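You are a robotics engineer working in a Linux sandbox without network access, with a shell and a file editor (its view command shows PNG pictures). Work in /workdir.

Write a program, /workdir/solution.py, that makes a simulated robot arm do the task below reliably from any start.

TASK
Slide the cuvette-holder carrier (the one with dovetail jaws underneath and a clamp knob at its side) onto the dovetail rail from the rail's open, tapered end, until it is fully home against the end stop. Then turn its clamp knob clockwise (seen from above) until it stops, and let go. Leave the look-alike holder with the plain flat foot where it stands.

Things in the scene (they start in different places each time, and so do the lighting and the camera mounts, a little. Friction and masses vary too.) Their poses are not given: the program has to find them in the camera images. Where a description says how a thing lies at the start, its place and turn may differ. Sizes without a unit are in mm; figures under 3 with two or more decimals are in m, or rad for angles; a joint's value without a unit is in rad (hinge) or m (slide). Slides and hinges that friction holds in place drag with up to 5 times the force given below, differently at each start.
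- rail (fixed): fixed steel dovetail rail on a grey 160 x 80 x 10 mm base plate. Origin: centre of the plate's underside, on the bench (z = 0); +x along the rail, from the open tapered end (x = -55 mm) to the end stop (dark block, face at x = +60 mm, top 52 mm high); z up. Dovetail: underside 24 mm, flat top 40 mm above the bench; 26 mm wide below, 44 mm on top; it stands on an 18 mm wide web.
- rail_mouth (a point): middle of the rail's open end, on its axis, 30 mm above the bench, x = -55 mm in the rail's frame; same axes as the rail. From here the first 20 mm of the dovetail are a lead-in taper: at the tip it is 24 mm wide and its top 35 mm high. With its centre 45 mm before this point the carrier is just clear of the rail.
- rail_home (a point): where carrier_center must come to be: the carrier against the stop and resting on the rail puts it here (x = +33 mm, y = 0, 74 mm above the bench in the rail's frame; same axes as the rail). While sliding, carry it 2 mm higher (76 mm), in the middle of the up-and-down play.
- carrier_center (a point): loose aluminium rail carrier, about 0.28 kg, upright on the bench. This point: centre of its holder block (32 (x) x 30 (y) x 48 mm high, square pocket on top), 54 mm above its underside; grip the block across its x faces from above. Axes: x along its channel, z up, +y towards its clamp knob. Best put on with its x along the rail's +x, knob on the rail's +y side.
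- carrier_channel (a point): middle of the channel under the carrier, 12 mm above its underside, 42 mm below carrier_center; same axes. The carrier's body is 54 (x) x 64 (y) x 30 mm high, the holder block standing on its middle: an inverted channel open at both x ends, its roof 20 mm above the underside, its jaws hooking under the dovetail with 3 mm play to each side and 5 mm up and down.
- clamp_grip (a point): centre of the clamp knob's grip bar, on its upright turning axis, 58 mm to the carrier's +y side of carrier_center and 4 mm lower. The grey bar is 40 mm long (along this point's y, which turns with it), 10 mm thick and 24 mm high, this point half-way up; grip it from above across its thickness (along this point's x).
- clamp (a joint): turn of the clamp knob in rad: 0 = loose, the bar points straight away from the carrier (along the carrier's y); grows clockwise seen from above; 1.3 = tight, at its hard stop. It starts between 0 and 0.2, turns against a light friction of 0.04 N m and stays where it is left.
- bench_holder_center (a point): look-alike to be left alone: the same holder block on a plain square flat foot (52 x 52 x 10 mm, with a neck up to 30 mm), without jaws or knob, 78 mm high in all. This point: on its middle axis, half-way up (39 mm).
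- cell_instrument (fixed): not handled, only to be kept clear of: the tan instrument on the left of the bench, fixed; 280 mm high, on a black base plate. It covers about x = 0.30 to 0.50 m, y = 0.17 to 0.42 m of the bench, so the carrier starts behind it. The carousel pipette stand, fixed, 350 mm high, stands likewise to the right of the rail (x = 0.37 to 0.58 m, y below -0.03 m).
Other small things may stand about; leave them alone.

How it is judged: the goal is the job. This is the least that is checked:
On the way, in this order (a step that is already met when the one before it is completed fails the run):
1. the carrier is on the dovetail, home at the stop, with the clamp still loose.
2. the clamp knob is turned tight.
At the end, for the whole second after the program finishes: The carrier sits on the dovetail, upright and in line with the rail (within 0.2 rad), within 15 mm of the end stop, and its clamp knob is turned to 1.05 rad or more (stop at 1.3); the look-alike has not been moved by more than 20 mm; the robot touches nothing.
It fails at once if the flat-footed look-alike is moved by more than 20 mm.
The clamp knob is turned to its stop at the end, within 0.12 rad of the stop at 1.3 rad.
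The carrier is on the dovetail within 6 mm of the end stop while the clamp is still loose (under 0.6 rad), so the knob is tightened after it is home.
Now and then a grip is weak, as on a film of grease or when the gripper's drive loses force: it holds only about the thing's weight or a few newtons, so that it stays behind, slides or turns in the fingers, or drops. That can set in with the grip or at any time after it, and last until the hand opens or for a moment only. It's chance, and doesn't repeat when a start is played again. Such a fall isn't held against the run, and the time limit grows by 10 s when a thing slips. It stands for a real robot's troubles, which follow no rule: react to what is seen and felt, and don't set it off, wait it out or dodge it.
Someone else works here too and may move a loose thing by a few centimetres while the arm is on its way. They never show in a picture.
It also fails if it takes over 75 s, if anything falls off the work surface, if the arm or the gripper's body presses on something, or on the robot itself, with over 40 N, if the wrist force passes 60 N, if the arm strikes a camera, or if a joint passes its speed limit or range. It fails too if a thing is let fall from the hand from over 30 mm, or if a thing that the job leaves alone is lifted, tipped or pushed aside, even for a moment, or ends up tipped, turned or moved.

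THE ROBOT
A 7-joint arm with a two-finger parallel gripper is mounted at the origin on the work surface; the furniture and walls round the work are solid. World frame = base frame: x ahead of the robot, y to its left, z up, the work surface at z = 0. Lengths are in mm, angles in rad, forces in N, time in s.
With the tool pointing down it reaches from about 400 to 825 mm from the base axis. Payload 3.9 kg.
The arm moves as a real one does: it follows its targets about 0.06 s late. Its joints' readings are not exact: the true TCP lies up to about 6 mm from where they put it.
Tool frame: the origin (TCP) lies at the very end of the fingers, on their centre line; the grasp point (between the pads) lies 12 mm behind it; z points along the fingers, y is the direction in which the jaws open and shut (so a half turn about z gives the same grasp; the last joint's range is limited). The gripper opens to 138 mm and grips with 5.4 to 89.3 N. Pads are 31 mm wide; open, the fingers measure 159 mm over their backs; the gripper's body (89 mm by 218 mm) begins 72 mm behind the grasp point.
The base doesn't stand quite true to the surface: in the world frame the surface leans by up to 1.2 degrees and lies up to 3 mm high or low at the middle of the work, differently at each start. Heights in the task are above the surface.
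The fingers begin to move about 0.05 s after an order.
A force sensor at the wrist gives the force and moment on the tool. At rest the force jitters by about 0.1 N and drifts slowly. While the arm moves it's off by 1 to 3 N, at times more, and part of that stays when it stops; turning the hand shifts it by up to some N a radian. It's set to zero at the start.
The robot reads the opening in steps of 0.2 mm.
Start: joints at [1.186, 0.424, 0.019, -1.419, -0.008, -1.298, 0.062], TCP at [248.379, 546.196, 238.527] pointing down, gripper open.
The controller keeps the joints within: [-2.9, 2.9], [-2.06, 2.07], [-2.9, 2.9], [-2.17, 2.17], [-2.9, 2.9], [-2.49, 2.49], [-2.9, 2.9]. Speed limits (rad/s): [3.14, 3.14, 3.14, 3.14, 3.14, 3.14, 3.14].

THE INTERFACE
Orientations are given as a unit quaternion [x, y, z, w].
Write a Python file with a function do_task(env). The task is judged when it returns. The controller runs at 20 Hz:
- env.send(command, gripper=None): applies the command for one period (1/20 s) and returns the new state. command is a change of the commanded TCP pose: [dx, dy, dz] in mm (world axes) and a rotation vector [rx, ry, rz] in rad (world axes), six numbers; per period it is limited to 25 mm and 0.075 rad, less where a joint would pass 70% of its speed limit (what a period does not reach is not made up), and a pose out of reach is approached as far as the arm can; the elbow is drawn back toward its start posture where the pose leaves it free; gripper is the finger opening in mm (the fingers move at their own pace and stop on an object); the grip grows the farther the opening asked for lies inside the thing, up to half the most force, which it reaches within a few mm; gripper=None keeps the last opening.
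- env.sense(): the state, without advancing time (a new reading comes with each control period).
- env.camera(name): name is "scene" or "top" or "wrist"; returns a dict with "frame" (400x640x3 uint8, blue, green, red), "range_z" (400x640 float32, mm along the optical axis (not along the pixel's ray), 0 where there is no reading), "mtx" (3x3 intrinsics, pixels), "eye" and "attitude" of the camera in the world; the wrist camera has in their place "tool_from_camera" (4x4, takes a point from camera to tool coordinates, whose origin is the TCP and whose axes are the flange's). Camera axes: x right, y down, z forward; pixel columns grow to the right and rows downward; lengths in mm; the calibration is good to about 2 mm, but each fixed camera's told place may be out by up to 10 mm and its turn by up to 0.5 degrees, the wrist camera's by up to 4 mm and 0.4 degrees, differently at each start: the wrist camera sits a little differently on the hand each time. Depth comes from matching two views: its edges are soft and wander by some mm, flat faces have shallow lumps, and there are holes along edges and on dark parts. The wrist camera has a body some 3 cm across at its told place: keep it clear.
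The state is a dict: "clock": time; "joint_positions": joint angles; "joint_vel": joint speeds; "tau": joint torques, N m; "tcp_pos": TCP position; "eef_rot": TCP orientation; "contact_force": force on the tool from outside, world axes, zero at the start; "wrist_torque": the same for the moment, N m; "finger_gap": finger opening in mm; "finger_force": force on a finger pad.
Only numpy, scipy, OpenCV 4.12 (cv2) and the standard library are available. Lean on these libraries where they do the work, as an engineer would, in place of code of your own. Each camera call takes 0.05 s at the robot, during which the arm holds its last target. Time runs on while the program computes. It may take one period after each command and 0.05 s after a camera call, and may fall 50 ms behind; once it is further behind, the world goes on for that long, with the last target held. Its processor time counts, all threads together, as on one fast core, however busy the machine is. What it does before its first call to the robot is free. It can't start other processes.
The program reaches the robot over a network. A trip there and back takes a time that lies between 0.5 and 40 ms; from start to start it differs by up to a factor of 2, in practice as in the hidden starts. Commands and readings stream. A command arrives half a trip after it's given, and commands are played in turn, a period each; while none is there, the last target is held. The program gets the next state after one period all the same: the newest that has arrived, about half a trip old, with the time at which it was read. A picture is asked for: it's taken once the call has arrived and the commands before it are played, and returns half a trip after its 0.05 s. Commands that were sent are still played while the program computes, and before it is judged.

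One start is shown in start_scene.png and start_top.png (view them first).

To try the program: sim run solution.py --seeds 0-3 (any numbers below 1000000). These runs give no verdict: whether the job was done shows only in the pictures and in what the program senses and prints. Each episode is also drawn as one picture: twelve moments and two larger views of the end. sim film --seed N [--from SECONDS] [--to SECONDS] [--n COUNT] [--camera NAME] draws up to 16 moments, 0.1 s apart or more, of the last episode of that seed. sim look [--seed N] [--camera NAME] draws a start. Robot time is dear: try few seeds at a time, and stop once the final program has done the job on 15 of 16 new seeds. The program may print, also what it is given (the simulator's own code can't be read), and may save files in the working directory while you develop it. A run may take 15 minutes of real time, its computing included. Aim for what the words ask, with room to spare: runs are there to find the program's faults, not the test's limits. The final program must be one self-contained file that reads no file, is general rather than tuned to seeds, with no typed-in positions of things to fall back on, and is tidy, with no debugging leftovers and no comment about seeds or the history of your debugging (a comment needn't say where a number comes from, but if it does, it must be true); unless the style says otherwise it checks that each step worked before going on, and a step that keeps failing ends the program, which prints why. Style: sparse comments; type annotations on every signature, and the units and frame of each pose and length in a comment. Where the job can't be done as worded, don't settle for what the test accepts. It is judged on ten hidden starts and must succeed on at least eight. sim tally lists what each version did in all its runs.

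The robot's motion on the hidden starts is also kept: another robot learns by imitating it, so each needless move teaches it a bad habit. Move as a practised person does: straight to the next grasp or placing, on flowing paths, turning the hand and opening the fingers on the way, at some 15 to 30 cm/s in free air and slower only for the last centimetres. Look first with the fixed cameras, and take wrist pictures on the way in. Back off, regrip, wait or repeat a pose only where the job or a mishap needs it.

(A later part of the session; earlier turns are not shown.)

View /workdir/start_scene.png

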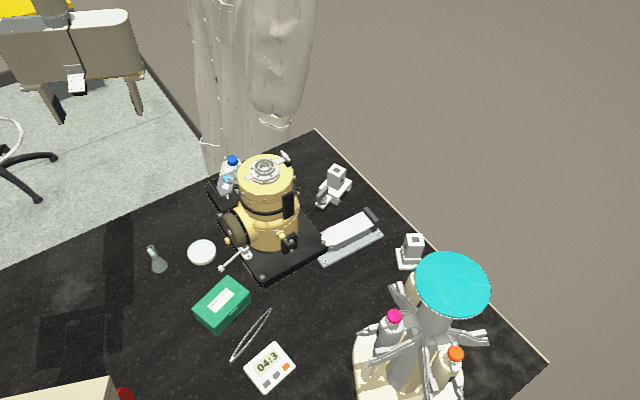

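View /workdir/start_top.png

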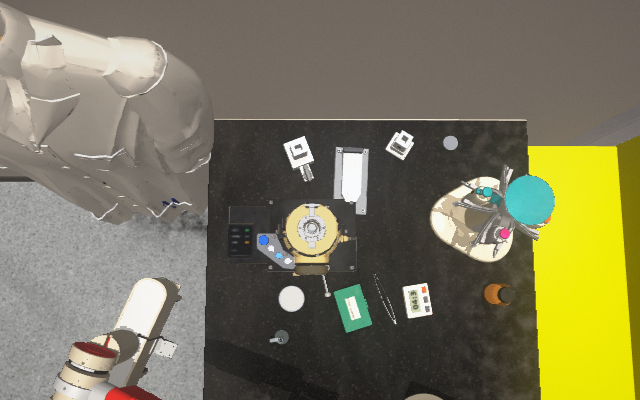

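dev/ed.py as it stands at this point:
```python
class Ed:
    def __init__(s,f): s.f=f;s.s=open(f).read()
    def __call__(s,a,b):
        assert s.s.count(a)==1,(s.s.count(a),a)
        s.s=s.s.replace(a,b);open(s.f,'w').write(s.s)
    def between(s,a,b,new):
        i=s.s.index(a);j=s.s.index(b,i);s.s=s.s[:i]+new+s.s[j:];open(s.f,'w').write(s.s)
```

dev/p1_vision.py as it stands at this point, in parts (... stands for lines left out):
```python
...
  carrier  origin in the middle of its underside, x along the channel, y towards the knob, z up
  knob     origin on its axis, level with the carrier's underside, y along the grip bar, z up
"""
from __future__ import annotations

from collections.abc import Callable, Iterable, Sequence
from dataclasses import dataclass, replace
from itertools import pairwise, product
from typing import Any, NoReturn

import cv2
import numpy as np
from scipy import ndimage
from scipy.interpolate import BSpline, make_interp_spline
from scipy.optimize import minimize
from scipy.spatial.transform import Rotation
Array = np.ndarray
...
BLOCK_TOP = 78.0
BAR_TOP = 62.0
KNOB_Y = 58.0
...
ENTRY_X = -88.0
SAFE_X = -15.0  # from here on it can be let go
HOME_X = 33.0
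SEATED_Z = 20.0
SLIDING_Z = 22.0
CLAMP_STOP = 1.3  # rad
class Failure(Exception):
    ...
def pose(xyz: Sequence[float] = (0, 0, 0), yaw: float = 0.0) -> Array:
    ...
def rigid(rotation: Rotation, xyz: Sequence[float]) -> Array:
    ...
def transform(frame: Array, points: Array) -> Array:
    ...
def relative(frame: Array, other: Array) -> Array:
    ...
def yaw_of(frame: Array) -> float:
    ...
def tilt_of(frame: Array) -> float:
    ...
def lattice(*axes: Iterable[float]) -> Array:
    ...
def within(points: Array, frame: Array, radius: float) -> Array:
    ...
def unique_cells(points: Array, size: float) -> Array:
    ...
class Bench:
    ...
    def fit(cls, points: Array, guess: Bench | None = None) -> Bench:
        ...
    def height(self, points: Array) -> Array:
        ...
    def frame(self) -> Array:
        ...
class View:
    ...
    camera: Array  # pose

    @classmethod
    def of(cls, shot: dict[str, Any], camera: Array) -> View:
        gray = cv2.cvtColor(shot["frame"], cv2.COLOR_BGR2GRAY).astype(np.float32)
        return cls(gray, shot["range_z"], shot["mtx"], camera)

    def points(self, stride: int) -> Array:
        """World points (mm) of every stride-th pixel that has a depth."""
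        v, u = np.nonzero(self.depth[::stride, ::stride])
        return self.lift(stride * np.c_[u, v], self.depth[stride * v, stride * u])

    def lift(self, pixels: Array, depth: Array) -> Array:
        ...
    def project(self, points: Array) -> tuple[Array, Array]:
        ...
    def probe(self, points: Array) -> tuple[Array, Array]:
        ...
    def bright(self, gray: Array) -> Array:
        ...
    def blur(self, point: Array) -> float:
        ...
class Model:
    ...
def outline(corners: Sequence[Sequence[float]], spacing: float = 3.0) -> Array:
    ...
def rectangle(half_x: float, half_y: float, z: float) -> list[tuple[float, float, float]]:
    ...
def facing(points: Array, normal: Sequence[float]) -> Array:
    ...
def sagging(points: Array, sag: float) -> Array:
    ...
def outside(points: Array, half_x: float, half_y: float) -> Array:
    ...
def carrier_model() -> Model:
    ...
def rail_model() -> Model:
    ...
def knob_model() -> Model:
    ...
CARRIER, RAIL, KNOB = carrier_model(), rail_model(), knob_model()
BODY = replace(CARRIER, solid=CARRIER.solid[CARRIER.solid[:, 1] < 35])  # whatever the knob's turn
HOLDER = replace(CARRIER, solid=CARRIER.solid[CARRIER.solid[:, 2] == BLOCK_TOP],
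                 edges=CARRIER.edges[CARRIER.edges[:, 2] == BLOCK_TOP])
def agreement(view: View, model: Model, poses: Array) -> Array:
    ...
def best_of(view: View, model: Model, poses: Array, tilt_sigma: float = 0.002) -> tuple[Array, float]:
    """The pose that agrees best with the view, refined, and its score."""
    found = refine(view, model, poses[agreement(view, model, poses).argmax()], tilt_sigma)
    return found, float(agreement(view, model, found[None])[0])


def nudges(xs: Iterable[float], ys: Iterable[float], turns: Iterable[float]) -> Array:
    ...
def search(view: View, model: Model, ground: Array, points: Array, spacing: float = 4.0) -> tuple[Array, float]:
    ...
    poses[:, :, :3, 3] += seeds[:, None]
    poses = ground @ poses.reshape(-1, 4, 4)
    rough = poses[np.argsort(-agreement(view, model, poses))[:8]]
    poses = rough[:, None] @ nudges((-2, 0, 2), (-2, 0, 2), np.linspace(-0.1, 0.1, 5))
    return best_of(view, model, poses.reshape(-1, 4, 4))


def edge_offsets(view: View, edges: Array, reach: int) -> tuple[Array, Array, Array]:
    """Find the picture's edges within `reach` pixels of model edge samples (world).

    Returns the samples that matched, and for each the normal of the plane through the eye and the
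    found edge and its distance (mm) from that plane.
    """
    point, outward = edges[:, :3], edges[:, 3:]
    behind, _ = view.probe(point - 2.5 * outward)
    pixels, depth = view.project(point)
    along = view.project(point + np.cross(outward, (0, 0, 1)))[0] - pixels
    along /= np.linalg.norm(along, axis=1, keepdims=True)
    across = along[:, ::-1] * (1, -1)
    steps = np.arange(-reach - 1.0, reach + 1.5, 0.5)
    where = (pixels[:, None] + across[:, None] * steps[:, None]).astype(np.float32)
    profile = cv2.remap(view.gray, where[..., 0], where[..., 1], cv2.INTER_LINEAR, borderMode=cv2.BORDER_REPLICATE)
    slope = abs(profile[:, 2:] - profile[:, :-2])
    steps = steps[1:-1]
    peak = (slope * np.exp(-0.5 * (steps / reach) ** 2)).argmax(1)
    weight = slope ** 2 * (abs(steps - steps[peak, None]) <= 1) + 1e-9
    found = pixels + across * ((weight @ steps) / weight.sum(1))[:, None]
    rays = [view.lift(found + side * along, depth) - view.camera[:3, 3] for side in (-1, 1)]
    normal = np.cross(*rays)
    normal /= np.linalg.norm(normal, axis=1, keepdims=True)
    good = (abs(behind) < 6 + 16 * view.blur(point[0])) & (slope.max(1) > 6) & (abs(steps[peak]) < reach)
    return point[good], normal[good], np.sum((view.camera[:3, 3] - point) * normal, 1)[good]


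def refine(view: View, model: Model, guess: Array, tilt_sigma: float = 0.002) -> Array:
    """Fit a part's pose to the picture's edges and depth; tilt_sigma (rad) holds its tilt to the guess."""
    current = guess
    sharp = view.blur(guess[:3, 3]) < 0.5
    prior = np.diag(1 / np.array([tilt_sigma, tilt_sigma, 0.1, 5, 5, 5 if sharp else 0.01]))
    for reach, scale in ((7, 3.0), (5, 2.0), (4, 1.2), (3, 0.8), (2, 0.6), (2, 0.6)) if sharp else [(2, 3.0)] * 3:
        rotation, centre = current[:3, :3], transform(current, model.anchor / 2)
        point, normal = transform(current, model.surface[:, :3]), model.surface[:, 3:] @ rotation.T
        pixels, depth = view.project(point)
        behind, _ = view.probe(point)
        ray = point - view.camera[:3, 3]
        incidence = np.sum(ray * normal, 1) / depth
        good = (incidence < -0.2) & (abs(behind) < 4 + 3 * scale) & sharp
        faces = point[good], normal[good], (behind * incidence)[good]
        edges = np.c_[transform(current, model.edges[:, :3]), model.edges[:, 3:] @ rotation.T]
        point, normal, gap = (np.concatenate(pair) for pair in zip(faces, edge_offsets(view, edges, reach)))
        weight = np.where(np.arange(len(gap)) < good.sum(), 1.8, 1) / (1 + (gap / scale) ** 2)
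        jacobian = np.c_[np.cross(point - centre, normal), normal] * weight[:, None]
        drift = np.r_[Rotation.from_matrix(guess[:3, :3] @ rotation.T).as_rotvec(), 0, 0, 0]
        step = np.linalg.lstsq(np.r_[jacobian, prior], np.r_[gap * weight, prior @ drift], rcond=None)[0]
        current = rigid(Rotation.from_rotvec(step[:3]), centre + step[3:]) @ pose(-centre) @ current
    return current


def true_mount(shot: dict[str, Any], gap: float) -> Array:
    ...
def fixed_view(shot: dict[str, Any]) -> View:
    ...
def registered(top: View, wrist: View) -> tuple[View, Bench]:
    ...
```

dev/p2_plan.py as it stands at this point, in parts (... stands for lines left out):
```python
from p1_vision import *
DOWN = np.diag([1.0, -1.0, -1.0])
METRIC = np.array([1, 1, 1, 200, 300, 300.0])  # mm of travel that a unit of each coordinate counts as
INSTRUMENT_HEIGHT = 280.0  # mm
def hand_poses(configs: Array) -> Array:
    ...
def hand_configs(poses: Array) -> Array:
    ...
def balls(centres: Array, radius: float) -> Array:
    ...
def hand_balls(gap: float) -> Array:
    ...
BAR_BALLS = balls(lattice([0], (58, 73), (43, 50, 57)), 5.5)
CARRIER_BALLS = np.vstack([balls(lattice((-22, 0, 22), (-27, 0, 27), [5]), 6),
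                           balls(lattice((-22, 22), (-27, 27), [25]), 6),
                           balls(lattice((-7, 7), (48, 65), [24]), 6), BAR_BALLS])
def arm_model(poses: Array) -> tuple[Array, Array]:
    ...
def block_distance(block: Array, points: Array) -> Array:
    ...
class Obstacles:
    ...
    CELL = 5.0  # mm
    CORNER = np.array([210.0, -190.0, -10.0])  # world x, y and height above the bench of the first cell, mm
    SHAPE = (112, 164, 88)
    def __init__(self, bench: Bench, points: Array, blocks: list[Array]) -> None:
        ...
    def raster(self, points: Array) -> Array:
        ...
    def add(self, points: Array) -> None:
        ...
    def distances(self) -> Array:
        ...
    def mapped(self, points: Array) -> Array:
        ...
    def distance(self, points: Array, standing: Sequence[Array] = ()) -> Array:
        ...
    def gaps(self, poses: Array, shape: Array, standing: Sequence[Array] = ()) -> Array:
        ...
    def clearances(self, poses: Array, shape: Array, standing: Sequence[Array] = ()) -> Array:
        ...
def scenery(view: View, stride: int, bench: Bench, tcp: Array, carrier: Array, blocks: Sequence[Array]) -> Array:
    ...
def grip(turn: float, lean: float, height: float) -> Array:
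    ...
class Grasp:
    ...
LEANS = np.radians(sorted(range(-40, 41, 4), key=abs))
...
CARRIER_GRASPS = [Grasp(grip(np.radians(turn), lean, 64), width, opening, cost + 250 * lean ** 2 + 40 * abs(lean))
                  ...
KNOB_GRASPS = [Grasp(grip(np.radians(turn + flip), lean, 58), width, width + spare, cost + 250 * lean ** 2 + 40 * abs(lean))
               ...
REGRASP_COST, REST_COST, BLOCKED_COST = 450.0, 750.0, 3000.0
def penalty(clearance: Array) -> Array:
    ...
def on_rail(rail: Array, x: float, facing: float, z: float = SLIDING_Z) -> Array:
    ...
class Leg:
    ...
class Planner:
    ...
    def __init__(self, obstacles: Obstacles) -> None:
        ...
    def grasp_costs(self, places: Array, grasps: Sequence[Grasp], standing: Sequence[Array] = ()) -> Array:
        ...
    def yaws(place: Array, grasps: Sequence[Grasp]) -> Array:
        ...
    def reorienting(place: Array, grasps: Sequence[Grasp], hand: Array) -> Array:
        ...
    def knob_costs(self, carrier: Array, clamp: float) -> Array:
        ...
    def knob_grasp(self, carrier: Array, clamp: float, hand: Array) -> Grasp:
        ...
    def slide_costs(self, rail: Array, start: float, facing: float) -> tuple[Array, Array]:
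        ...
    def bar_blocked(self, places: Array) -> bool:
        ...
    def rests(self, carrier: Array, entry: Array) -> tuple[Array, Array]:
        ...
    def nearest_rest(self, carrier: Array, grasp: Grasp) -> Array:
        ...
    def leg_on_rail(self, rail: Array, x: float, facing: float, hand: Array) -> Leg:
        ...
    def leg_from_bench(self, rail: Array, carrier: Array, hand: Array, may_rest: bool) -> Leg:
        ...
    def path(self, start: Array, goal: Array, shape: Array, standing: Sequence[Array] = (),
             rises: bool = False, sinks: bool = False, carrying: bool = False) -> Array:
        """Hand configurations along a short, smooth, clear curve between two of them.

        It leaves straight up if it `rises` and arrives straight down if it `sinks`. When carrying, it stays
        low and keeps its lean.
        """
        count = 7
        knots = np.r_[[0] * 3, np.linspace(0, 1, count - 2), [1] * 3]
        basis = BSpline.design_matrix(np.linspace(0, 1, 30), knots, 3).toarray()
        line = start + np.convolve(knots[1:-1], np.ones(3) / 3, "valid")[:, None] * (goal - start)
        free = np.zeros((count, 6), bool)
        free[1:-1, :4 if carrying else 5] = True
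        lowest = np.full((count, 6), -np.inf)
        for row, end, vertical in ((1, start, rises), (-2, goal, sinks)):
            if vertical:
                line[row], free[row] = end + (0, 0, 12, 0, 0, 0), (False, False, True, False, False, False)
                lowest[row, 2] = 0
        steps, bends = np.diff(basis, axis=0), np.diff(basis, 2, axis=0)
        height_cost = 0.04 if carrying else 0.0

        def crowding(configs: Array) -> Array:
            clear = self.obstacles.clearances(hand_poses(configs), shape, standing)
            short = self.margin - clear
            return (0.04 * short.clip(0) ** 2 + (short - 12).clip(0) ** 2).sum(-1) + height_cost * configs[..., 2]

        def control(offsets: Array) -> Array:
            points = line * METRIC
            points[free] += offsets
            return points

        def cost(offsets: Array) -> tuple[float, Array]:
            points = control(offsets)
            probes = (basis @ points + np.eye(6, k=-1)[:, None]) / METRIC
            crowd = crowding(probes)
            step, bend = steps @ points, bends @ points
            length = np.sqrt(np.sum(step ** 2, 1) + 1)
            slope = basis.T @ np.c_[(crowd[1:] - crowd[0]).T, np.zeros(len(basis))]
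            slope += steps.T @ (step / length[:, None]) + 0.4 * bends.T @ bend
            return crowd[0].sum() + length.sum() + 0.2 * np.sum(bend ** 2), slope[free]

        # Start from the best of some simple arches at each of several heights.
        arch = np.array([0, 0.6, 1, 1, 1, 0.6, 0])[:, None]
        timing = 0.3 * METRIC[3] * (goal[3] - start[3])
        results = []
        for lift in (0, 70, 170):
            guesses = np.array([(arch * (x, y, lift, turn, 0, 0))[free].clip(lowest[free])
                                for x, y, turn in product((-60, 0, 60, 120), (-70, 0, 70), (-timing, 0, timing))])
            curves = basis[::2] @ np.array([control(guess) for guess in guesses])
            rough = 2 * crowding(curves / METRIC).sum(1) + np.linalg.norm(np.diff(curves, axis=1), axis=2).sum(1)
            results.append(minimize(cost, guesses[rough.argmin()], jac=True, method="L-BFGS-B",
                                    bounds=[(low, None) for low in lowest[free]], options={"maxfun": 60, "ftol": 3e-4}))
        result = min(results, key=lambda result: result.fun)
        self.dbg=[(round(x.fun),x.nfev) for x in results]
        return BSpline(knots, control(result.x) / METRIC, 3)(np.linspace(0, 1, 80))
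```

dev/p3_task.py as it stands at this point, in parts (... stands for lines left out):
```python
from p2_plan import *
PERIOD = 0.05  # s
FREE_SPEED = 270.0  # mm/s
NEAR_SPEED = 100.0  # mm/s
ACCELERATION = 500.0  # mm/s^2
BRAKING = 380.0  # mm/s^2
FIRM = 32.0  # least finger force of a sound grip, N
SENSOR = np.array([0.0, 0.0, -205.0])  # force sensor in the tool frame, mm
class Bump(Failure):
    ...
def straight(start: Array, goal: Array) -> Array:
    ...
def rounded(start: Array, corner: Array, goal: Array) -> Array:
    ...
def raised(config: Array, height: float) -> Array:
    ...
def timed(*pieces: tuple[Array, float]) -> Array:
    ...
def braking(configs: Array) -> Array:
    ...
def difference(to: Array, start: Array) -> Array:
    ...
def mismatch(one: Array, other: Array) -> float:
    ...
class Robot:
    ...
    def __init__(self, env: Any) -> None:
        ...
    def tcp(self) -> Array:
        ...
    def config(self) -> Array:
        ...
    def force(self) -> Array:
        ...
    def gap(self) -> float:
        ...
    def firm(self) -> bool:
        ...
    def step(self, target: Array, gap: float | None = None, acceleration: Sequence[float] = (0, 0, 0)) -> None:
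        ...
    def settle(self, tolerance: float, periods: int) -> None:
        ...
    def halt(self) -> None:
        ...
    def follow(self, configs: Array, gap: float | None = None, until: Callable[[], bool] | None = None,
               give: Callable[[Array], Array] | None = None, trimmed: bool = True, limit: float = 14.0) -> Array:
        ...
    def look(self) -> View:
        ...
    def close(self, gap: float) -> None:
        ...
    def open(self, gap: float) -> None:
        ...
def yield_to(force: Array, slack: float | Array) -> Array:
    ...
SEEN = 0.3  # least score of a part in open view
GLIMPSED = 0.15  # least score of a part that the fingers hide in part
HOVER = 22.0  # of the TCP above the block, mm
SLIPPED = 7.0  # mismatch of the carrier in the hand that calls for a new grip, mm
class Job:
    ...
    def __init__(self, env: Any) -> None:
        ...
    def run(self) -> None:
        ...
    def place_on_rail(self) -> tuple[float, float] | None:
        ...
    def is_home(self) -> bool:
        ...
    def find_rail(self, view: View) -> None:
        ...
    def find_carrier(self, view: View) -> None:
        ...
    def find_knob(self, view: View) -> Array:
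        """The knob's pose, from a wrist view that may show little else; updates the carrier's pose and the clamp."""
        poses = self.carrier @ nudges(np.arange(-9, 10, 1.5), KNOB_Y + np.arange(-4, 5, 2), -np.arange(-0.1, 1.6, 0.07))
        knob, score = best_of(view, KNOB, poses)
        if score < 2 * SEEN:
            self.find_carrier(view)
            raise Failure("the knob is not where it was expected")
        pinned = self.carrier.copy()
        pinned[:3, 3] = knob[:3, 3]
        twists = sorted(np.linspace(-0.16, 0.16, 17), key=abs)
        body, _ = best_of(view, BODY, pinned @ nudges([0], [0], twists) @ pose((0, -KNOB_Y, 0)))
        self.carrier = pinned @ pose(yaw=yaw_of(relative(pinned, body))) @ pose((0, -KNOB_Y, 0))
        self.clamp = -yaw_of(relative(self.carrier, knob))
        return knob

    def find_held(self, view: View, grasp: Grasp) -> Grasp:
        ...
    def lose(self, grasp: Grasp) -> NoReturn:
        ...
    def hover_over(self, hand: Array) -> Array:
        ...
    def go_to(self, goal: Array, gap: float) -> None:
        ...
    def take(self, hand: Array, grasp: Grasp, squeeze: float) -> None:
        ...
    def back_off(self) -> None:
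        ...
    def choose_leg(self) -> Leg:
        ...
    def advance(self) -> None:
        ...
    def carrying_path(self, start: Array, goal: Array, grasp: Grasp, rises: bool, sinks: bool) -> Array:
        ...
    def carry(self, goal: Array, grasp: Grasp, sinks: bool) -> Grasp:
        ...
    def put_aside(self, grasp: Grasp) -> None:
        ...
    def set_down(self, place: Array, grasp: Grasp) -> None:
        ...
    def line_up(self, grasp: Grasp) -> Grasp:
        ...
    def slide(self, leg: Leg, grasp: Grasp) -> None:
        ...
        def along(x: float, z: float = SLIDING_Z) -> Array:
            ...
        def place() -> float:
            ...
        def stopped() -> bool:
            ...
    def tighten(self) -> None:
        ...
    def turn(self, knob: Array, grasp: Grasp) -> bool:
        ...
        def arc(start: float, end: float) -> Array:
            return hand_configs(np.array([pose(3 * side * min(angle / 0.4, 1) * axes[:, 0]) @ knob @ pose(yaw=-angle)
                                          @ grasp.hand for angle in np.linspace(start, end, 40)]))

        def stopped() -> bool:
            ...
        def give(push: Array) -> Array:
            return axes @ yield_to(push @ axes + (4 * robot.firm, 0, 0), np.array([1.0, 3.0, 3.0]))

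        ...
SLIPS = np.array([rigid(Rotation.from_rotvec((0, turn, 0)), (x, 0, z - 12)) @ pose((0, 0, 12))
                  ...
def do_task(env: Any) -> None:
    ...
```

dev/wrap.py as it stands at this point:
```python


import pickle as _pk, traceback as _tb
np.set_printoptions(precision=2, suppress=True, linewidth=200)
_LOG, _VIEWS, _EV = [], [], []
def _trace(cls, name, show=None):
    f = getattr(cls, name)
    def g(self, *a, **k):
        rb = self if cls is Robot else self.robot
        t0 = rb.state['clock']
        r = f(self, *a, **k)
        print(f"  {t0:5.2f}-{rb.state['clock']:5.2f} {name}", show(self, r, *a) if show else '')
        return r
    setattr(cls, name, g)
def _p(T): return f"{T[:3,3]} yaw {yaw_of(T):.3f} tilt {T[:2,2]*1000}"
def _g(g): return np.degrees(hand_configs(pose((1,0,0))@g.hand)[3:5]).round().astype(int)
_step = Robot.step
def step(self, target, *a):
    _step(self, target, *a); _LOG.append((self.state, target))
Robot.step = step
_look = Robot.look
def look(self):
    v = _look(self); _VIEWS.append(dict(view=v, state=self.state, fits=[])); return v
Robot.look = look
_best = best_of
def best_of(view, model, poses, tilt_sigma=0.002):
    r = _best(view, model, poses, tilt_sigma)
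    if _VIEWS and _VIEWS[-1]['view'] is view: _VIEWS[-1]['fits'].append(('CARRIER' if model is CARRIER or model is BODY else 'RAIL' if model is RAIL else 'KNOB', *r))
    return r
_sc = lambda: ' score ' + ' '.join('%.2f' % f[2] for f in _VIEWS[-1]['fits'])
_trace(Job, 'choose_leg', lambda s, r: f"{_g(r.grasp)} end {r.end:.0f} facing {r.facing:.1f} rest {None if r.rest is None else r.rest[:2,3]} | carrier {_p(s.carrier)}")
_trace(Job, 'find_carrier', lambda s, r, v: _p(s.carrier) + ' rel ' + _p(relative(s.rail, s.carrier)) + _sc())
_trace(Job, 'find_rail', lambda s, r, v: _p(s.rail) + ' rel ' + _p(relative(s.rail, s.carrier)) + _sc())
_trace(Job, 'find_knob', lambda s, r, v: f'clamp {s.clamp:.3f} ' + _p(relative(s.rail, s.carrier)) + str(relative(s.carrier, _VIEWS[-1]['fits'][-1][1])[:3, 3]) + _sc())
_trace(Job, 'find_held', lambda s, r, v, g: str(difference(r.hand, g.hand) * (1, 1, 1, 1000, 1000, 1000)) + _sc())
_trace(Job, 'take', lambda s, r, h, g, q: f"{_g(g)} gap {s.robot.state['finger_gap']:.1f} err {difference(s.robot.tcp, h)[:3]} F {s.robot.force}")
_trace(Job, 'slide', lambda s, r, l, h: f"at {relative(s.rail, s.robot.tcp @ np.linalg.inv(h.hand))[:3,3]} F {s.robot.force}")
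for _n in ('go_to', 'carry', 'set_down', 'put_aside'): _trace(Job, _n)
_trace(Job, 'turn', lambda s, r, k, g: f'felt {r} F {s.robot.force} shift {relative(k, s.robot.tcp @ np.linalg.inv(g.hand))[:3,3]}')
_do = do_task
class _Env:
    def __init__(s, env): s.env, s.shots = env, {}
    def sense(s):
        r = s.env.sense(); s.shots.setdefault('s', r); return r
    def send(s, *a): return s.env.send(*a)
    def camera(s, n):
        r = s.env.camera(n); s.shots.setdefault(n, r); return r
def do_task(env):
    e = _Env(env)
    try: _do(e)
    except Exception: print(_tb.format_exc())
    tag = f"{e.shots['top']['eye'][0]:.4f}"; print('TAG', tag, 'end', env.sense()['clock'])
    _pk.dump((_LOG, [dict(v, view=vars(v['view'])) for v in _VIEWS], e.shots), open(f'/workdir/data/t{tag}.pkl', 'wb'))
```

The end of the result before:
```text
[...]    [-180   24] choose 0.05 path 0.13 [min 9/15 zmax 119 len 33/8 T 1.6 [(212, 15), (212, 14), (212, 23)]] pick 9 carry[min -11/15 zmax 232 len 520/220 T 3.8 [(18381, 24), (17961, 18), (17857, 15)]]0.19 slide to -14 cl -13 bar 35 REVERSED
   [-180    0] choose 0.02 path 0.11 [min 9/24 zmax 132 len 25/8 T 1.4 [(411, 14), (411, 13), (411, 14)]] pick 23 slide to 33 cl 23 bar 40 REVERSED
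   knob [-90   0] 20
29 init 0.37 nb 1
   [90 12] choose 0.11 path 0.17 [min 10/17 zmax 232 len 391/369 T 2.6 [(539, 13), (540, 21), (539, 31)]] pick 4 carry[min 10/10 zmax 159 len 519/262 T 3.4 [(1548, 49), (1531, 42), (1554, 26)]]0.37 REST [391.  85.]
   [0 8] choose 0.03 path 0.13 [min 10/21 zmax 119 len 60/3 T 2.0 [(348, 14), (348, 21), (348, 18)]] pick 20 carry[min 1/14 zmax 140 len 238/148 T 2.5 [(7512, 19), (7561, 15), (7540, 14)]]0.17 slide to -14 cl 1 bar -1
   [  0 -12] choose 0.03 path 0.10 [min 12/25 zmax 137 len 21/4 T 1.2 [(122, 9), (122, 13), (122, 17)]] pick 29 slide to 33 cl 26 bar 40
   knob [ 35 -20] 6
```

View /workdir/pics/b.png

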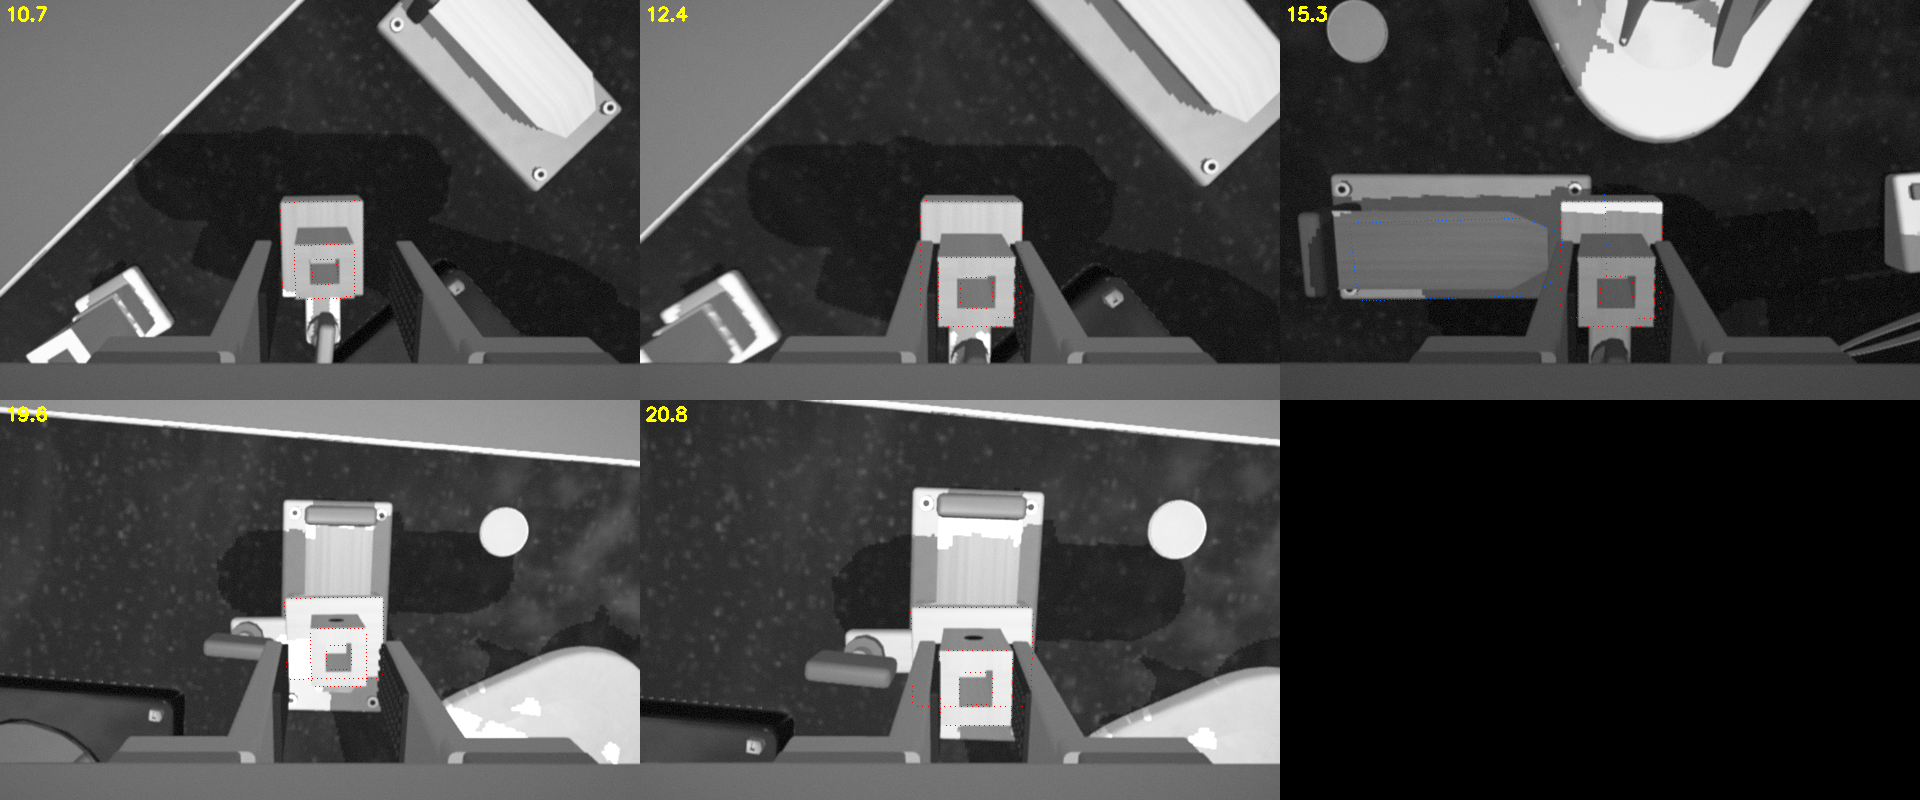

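```bash
cd /workdir; export OMP_NUM_THREADS=1 OPENBLAS_NUM_THREADS=1; cd dev; python - <<'E'
from ed import Ed
r=Ed('p1_vision.py')
r.between("def edge_offsets(","    return point[good]",'''def edge_offsets(view: View, edges: Array, reach: int, by_depth: bool) -> tuple[Array, Array, Array]:
    """Find steps in depth or in grey level within `reach` pixels of a model's edge samples (world).

    Returns the samples that matched, and for each the normal of the plane through the eye and the
    found edge and its distance (mm) from that plane.
    """
    point, outward = edges[:, :3], edges[:, 3:]
    behind, _ = view.probe(point - 2.5 * outward)
    pixels, depth = view.project(point)
    along = view.project(point + np.cross(outward, (0, 0, 1)))[0] - pixels
    along /= np.linalg.norm(along, axis=1, keepdims=True)
    across = along[:, ::-1] * (1, -1)
    steps = np.arange(-reach - 1.0, reach + 1.5, 0.5)
    where = (pixels[:, None] + across[:, None] * steps[:, None]).astype(np.float32)
    profile = cv2.remap(view.filled if by_depth else view.gray, where[..., 0], where[..., 1], cv2.INTER_LINEAR,
                        borderMode=cv2.BORDER_REPLICATE)
    slope = profile[:, 2:] - profile[:, :-2]
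    slope = 3 * slope.clip(0) if by_depth else abs(slope)
    steps = steps[1:-1]
    peak = (slope * np.exp(-0.5 * (steps / reach) ** 2)).argmax(1)
    weight = slope ** 2 * (abs(steps - steps[peak, None]) <= 1) + 1e-9
    found = pixels + across * ((weight @ steps) / weight.sum(1))[:, None]
    rays = [view.lift(found + side * along, depth) - view.camera[:3, 3] for side in (-1, 1)]
    normal = np.cross(*rays)
    normal /= np.linalg.norm(normal, axis=1, keepdims=True)
    visible = behind > -6 if by_depth else abs(behind) < 6 + 16 * view.blur(point[0])
    good = visible & (slope.max(1) > 6) & (abs(steps[peak]) < reach)
''')
r("across = along[:, ::-1] * (1, -1)","across = along[:, ::-1] * (1, -1)\n    across *= np.sign(np.sum(across * (view.project(point + outward)[0] - pixels), 1))[:, None]")
r("""    for reach, scale in ((7, 3.0), (5, 2.0), (4, 1.2), (3, 0.8), (2, 0.6), (2, 0.6)) if sharp else [(2, 3.0)] * 3:""",
"""    # Depth steps ignore shadows and draw the fit in; steps in grey level then make it exact.
    rounds = [(12, 4.0), (8, 2.5), (6, 1.5), (3, 1.0), (3, 0.8), (2, 0.6), (2, 0.6)] if sharp else [(2, 3.0)] * 3
    for reach, scale in rounds:""")
r("edge_offsets(view, edges, reach))","edge_offsets(view, edges, reach, reach > 3))")
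r("""    def points(self, stride""","""    @cached_property
    def filled(self) -> Array:
        \"\"\"The depth with its small holes bridged.\"\"\"
        known = cv2.GaussianBlur((self.depth > 0).astype(np.float32), (9, 9), 2)
        return np.where(self.depth > 0, self.depth, cv2.GaussianBlur(self.depth, (9, 9), 2) / (known + 1e-9))

    def points(self, stride""")
r("from itertools","from functools import cached_property\nfrom itertools")
r("""    found = refine(view, model, poses[agreement(view, model, poses).argmax()], tilt_sigma)
""","""    scores = agreement(view, model, poses)
    tied = poses[scores > scores.max() - 0.015]
    middle = np.argmin(abs((tied - np.median(tied, axis=0)) * (60, 60, 60, 1)).sum((1, 2)))
    found = refine(view, model, tied[middle], tilt_sigma)
""")
r=Ed('p2_plan.py')
r.between("        height_cost = ","        def control(","""
        def crowding(configs: Array) -> Array:
            \"\"\"Extra cost of a mm of travel at each configuration.\"\"\"
            short = self.margin - self.obstacles.clearances(hand_poses(configs), shape, standing)
            cost = (0.003 * short.clip(0) ** 2 + 0.06 * (short - 12).clip(0) ** 2).sum(-1)
            return cost + carrying * (configs[..., 2] - 40) / 200

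""")
r.between("            crowd = crowding(probes)","        # Start from","""            crowd = crowding(probes)
            step, bend = steps @ points, bends @ points
            length = np.sqrt(np.sum(step ** 2, 1) + 1)
            rate = 1 + (crowd[0, 1:] + crowd[0, :-1]) / 2
            slope = basis.T @ (np.c_[(crowd[1:] - crowd[0]).T, np.zeros(len(basis))] * np.convolve(length, [0.5, 0.5])[:, None])
            slope += steps.T @ (step * (rate / length)[:, None]) + 1.0 * bends.T @ bend
            return rate @ length + 0.5 * np.sum(bend ** 2), slope[free]

""")
r("rough = 2 * crowding(curves / METRIC).sum(1) + np.linalg.norm(np.diff(curves, axis=1), axis=2).sum(1)","rough = np.sum((1 + crowding(curves[:, 1:] / METRIC)) * np.linalg.norm(np.diff(curves, axis=1), axis=2), 1)")
r("for lift in (0, 70, 170):","for lift in (20, 140):")
r=Ed('p3_task.py')
r("twists = sorted(np.linspace(-0.16, 0.16, 17), key=abs)\n        body, _ = best_of(view, BODY, pinned @ nudges([0], [0], twists) @","body, _ = best_of(view, BODY, pinned @ nudges([0], [0], np.linspace(-0.16, 0.16, 17)) @")
r("pose(3 * side *","pose(5 * side *");r("(4 * robot.firm, 0, 0)","(5 * robot.firm, 0, 0)")
r=Ed('wrap.py');r("view=vars(v['view'])","view={k: getattr(v['view'], k) for k in ('gray', 'depth', 'mtx', 'camera')}")
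E
cd ..; cat > dev/t13.py <<'E'
from p3_task import *
import p3_task,pickle,sys
np.set_printoptions(precision=2,suppress=True,linewidth=200)
rng=np.random.default_rng(0)
for sd in sys.argv[1:]:
    log,views,_=pickle.load(open(f'data/r{sd}.pkl','rb'))
    for v in views:
        w=View(**v['view'])
        for n,X,sc in v['fits']:
            m=dict(CARRIER=BODY,RAIL=RAIL,KNOB=KNOB)[n];out=[]
            for k in range(8):
                if n=='RAIL': Y,s=best_of(w,m,X@pose((*rng.uniform(-5,5,2),rng.uniform(-2,2)),rng.uniform(-.02,.02))@nudges(*[np.arange(-8,9,2)]*2,[0]))
                else: Y=refine(w,m,X@pose((*rng.uniform(-2.5,2.5,2),rng.uniform(-1,1)),rng.uniform(-.05,.05)));s=agreement(w,m,Y[None])[0]
                D=relative(X,Y);out.append([*D[:3,3],yaw_of(D)*57,s])
            print(sd,'%.1f'%v['state']['clock'],n,'%.2f'%sc,np.mean(out,0),np.std(out,0)[:4])
E
python dev/t13.py 26 0 14 18 8; python dev/t8.py | grep -o 'init\|carry\[[^(]*\|path [^(]*' | paste -sd' ' | sed 's/init/\n/g' | cut -c1-330
```

```text
26 3.8 CARRIER 0.84 [ 0.   -0.   -0.09  0.04  0.79] [0.   0.01 0.04 0.04]
26 5.4 CARRIER 0.63 [-0.01 -0.01 -0.03 -0.02  0.63] [0.01 0.01 0.01 0.02]
26 10.7 CARRIER 0.79 [-0.01  0.01  0.01  0.02  0.86] [0.01 0.01 0.03 0.02]
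26 12.4 CARRIER 0.62 [ 0.02 -0.01  0.01 -0.17  0.62] [0.03 0.01 0.03 0.06]
26 15.3 CARRIER 0.61 [-0.   -0.02  0.01  0.06  0.61] [0.01 0.01 0.01 0.04]
26 15.3 RAIL 0.38 [ 8.91 -5.12  0.02 -1.73  0.81] [0. 0. 0. 0.]
26 19.6 CARRIER 0.78 [-0.02  0.01 -0.09 -0.03  0.78] [0.   0.01 0.02 0.02]
26 20.8 CARRIER 0.58 [ 0.02  0.02 -0.04 -0.02  0.58] [0.01 0.01 0.01 0.03]
26 24.0 KNOB 1.00 [ 0.03  0.12  0.17 -0.75  1.  ] [0.24 0.1  0.04 1.16]
26 24.0 CARRIER 0.35 [ 0.17  0.01 -0.06 -0.06  0.37] [0.02 0.   0.02 0.04]
26 28.3 KNOB 1.00 [ 0.02 -0.    0.03 -0.11  1.  ] [0.02 0.03 0.05 0.09]
26 28.3 CARRIER 0.84 [ 0.09  0.04  0.16 -0.07  0.84] [0.03 0.01 0.02 0.04]
0 3.8 CARRIER 0.85 [-0.02 -0.01 -0.03  0.01  0.82] [0.03 0.   0.02 0.03]
0 5.5 CARRIER 0.61 [ 0.02  0.03 -0.01 -0.15  0.61] [0.02 0.   0.01 0.03]
0 8.9 CARRIER 0.61 [-0.05  0.   -0.05 -0.1   0.61] [0.04 0.02 0.02 0.07]
0 8.9 RAIL 0.64 [ 0.02 -0.01 -0.01 -0.    0.64] [0.   0.   0.01 0.  ]
0 12.0 CARRIER 0.78 [ 0.07 -0.02 -0.21 -0.1   0.78] [0.05 0.01 0.02 0.05]
0 13.3 CARRIER 0.58 [-0.33  0.05  0.11 -0.33  0.58] [0.02 0.01 0.01 0.03]
0 16.9 KNOB 1.00 [ 0.01  2.45 -0.17 -0.3   0.97] [0.01 0.03 0.04 0.12]
0 16.9 CARRIER 0.24 [0.03 0.04 0.15 0.01 0.24] [0.03 0.01 0.04 0.07]
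0 21.4 KNOB 0.98 [-0.08  0.11  0.27  0.55  0.97] [0.1  0.04 0.08 0.47]
0 21.4 CARRIER 0.73 [0.06 0.02 0.04 0.07 0.7 ] [0.02 0.01 0.02 0.04]
14 3.9 CARRIER 0.87 [-0.    0.02  0.02 -0.03  0.82] [0.01 0.01 0.02 0.01]
14 5.7 CARRIER 0.59 [-0.01  0.03 -0.01  0.03  0.59] [0.02 0.01 0.01 0.02]
14 10.4 CARRIER 0.60 [ 0.03  0.04 -0.18  0.03  0.59] [0.03 0.01 0.02 0.03]
14 10.4 RAIL 0.68 [-0.01 -0.    0.02  0.    0.68] [0.01 0.   0.01 0.  ]
14 15.8 KNOB 0.88 [ 0.02  0.01  0.03 -0.19  0.86] [0.03 0.03 0.03 0.15]
14 15.8 CARRIER 0.59 [ 0.01 -0.02 -0.05  0.07  0.59] [0.01 0.01 0.01 0.05]
14 20.1 KNOB 0.88 [-0.06  0.25 -0.01  0.08  0.94] [0.06 0.26 0.04 0.23]
14 20.1 CARRIER 0.84 [ 0.04  0.03 -0.05  0.01  0.84] [0.01 0.02 0.01 0.02]
18 3.4 CARRIER 0.76 [ 0.   -0.03 -0.03 -0.03  0.79] [0.03 0.01 0.01 0.02]
18 6.0 CARRIER 0.64 [ 0.02 -0.02 -0.01  0.01  0.64] [0.04 0.01 0.03 0.08]
18 10.0 CARRIER 0.65 [ 0.04 -0.    0.02 -0.04  0.65] [0.02 0.01 0.01 0.04]
18 10.0 RAIL 0.79 [ 0.06 -0.04 -0.11 -0.07  0.79] [0. 0. 0. 0.]
18 15.4 KNOB 0.92 [-0.03  0.08 -0.05 -0.06  0.92] [0.02 0.03 0.04 0.09]
18 15.4 CARRIER 0.70 [ 0.03 -0.01 -0.12 -0.38  0.7 ] [0.02 0.04 0.04 0.08]
18 19.7 KNOB 0.97 [-0.   -0.01  0.03 -0.08  0.9 ] [0.03 0.01 0.01 0.07]
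18 19.7 CARRIER 0.84 [-0.01  0.05 -0.05  0.12  0.83] [0.02 0.02 0.06 0.05]
8 4.1 CARRIER 0.75 [ 0.01  0.02 -0.17 -0.1   0.69] [0.   0.   0.01 0.02]
8 7.9 CARRIER 0.67 [-0.02 -0.   -0.15 -0.01  0.88] [0.   0.   0.03 0.02]
8 9.9 CARRIER 0.63 [ 0.07 -0.    0.2   0.    0.63] [0.1  0.01 0.06 0.02]
8 13.2 CARRIER 0.66 [ 0.03 -0.04  0.05  0.02  0.67] [0.   0.03 0.01 0.03]
8 13.2 RAIL 0.82 [ 0.07 -0.01 -0.19  0.01  0.82] [0.   0.   0.02 0.  ]
8 19.7 CARRIER 0.20 [-0.8   0.3  -0.11 -1.62  0.18] [4.92 0.11 0.28 0.15]
8 20.7 CARRIER 0.75 [-0.18  0.26 -0.12  0.06  0.75] [0.01 0.01 0.01 0.02]
8 21.9 CARRIER 0.32 [-0.22  0.01 -0.   -0.1   0.32] [0.02 0.02 0.04 0.12]
8 21.9 KNOB 0.98 [ 0.35  0.29  0.18 -1.71  1.  ] [0.12 0.59 0.05 0.73]
8 26.5 CARRIER 0.58 [-0.12  0.08 -0.09 -0.23  0.57] [0.01 0.01 0.01 0.04]
8 26.5 KNOB 0.97 [ 0.02  0.    0.01 -0.18  0.97] [0.05 0.03 0.01 0.25]

 path 0.14 [min 19/19 zmax 238 len 486/469 T 3.0 [ carry[min 6/11 zmax 117 len 250/201 T 1.9 [ 
 path 0.12 [min 12/14 zmax 232 len 466/444 T 2.9 [ carry[min 12/12 zmax 81 len 53/34 T 1.4 [ path 0.07 [min 13/16 zmax 112 len 22/5 T 1.3 [ carry[min 13/1 zmax 119 len 282/150 T 2.6 [ path 0.10 [min 21/21 zmax 131 len 37/4 T 2.0 [ 
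 path 0.14 [min 14/18 zmax 232 len 472/459 T 3.2 [ carry[min 14/14 zmax 149 len 426/313 T 3.2 [ 
 path 0.10 [min 15/18 zmax 238 len 286/281 T 2.1 [ carry[min 8/5 zmax 156 len 542/291 T 3.8 [ 
 path 0.10 [min -1/7 zmax 238 len 430/379 T 3.0 [ carry[min -2/-2 zmax 92 len 128/87 T 2.3 [ path 0.18 [min 4/8 zmax 118 len 128/7 T 2.0 [ carry[min -6/0 zmax 147 len 545/187 T 5.8 [ path 0.12 [min 16/5 zmax 134 len 36/5 T 2.0 [ 
 path 0.10 [min 17/17 zmax 238 len 488/460 T 2.8 [ carry[min 17/13 zmax 82 len 47/23 T 1.3 [ path 0.07 [min 16/20 zmax 111 len 20/1 T 2.0 [ carry[min 16/15 zmax 113 len 276/209 T 3.0 [ 
 path 0.12 [min 6/12 zmax 238 len 451/418 T 2.9 [ carry[min -2/6 zmax 125 len 341/256 T 2.5 [ path 0.07 [min 21/21 zmax 126 len 25/4 T 2.1 [ carry[min 28/8 zmax 99 len 119/93 T 1.5 [ 
 path 0.07 [min 18/18 zmax 238 len 352/340 T 2.1 [ carry[min 16/10 zmax 89 len 78/63 T 1.4 [ path 0.12 [min 15/15 zmax 224 len 255/1 T 2.6 [ carry[min 10/10 zmax 235 len 533/301 T 3.2 [ 
 path 0.18 [min 6/14 zmax 241 len 593/539 T 3.3 [ carry[min 6/10 zmax 125 len 325/271 T 2.3 [ 
 path 0.11 [min 15/16 zmax 232 len 427/410 T 2.5 [ carry[min 15/13 zmax 78 len 83/68 T 1.2 [ path 0.11 [min 13/13 zmax 112 len 192/3 T 2.3 [ carry[min 13/12 zmax 115 len 220/175 T 1.8 [ 
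 path 0.07 [min 11/18 zmax 232 len 303/300 T 2.1 [ carry[min 10/3 zmax 131 len 395/297 T 3.1 [ path 0.06 [min 18/23 zmax 130 len 19/4 T 1.2 [ 
 path 0.11 [min 14/16 zmax 238 len 583/538 T 3.3 [ carry[min 9/9 zmax 77 len 125/88 T 1.7 [ path 0.15 [min 12/19 zmax 110 len 93/5 T 2.1 [ carry[min 17/12 zmax 119 len 276/215 T 2.1 [ 
 path 0.09 [min 20/20 zmax 235 len 365/361 T 2.1 [ carry[min 4/8 zmax 155 len 400/312 T 2.6 [ 
 path 0.06 [min 19/19 zmax 232 len 404/395 T 2.3 [ carry[min 11/9 zmax 153 len 356/261 T 2.5 [ 
 path 0.13 [min 12/14 zmax 231 len 524/450 T 3.2 [ carry[min 12/10 zmax 122 len 295/240 T 2.1 [ 
 path 0.13 [min 14/17 zmax 232 len 493/456 T 3.0 [ carry[min 14/11 zmax 81 len 86/70 T 1.8 [ path 0.08 [min 22/22 zmax 114 len 23/3 T 2.1 [ carry[min 17/6 zmax 121 len 259/169 T 2.9 [ 
 path 0.12 [min 10/18 zmax 245 len 537/444 T 3.2 [ carry[min 12/4 zmax 125 len 212/157 T 2.0 [ path 0.06 [min 34/38 zmax 124 len 15/4 T 1.0 [ carry[min 4/13 zmax 100 len 91/62 T 2.5 [ 
 path 0.14 [min 18/19 zmax 232 len 614/487 T 4.0 [ carry[min 6/13 zmax 86 len 113/100 T 2.2 [ path 0.06 [min 8/17 zmax 134 len 23/5 T 1.2 [ 
 path 0.18 [min 6/13 zmax 266 len 552/424 T 3.2 [ carry[min -2/-14 zmax 130 len 206/109 T 2.5 [ path 0.10 [min 19/20 zmax 121 len 78/10 T 2.1 [ carry[min 19/11 zmax 126 len 255/188 T 2.1 [ 
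 path 0.13 [min 19/19 zmax 232 len 474/458 T 3.0 [ carry[min 24/18 zmax 79 len 60/45 T 1.1 [ path 0.12 [min 12/12 zmax 124 len 123/2 T 2.1 [ carry[min 3/-3 zmax 127 len 367/214 T 2.7 [ 
 path 0.14 [min -9/5 zmax 238 len 643/454 T 4.0 [ carry[min -9/-6 zmax 152 len 292/137 T 3.2 [ 
 path 0.10 [min -2/3 zmax 232 len 426/379 T 2.7 [ carry[min -6/-12 zmax 238 len 550/280 T 3.7 [ path 0.05 [min 12/20 zmax 120 len 19/7 T 1.4 [ carry[min 11/7 zmax 96 len 100/84 T 1.2 [ 
 path 0.12 [min -7/3 zmax 238 len 558/460 T 3.5 [ carry[min -9/-2 zmax 115 len 258/155 T 2.5 [ path 0.06 [min 13/25 zmax 113 len 25/3 T 2.1 [ carry[min 20/19 zmax 91 len 86/61 T 3.5 [ 
 path 0.09 [min 2/8 zmax 230 len 356/331 T 2.5 [ carry[min 2/-1 zmax 125 len 304/189 T 2.4 [ path 0.08 [min 6/15 zmax 144 len 24/4 T 1.2 [ 
 path 0.08 [min 13/15 zmax 232 len 413/399 T 2.4 [ carry[min 8/14 zmax 145 len 460/264 T 2.8 [ path 0.09 [min 8/20 zmax 121 len 66/10 T 2.2 [ carry[min 2/-6 zmax 116 len 140/86 T 1.9 [ 
 path 0.16 [min 17/17 zmax 241 len 544/472 T 3.2 [ carry[min 11/-14 zmax 131 len 321/206 T 2.8 [ 
 path 0.15 [min 15/17 zmax 238 len 481/414 T 3.2 [ carry[min 9/5 zmax 125 len 339/269 T 2.6 [ path 0.07 [min 14/20 zmax 133 len 24/3 T 2.0 [ 
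 path 0.13 [min 9/16 zmax 235 len 354/349 T 3.5 [ carry[min 9/2 zmax 229 len 481/237 T 3.1 [ path 0.06 [min 27/27 zmax 139 len 22/4 T 2.0 [ 
 path 0.09 [min 6/11 zmax 232 len 415/407 T 2.5 [ carry[min 6/16 zmax 93 len 137/17 T 2.9 [ path 0.07 [min 9/13 zmax 119 len 28/8 T 1.4 [ carry[min -11/-19 zmax 229 len 476/220 T 3.7 [ path 0.10 [min 9/14 zmax 133 len 27/8 T 1.3 [ 
 path 0.09 [min 10/14 zmax 232 len 388/369 T 2.5 [ carry[min 10/7 zmax 158 len 489/262 T 3.2 [ path 0.07 [min 10/20 zmax 120 len 60/3 T 2.0 [ carry[min 1/-3 zmax 123 len 216/148 T 2.0 [ path 0.07 [min 12/20 zmax 138 len 20/4 T 1.2 [
```

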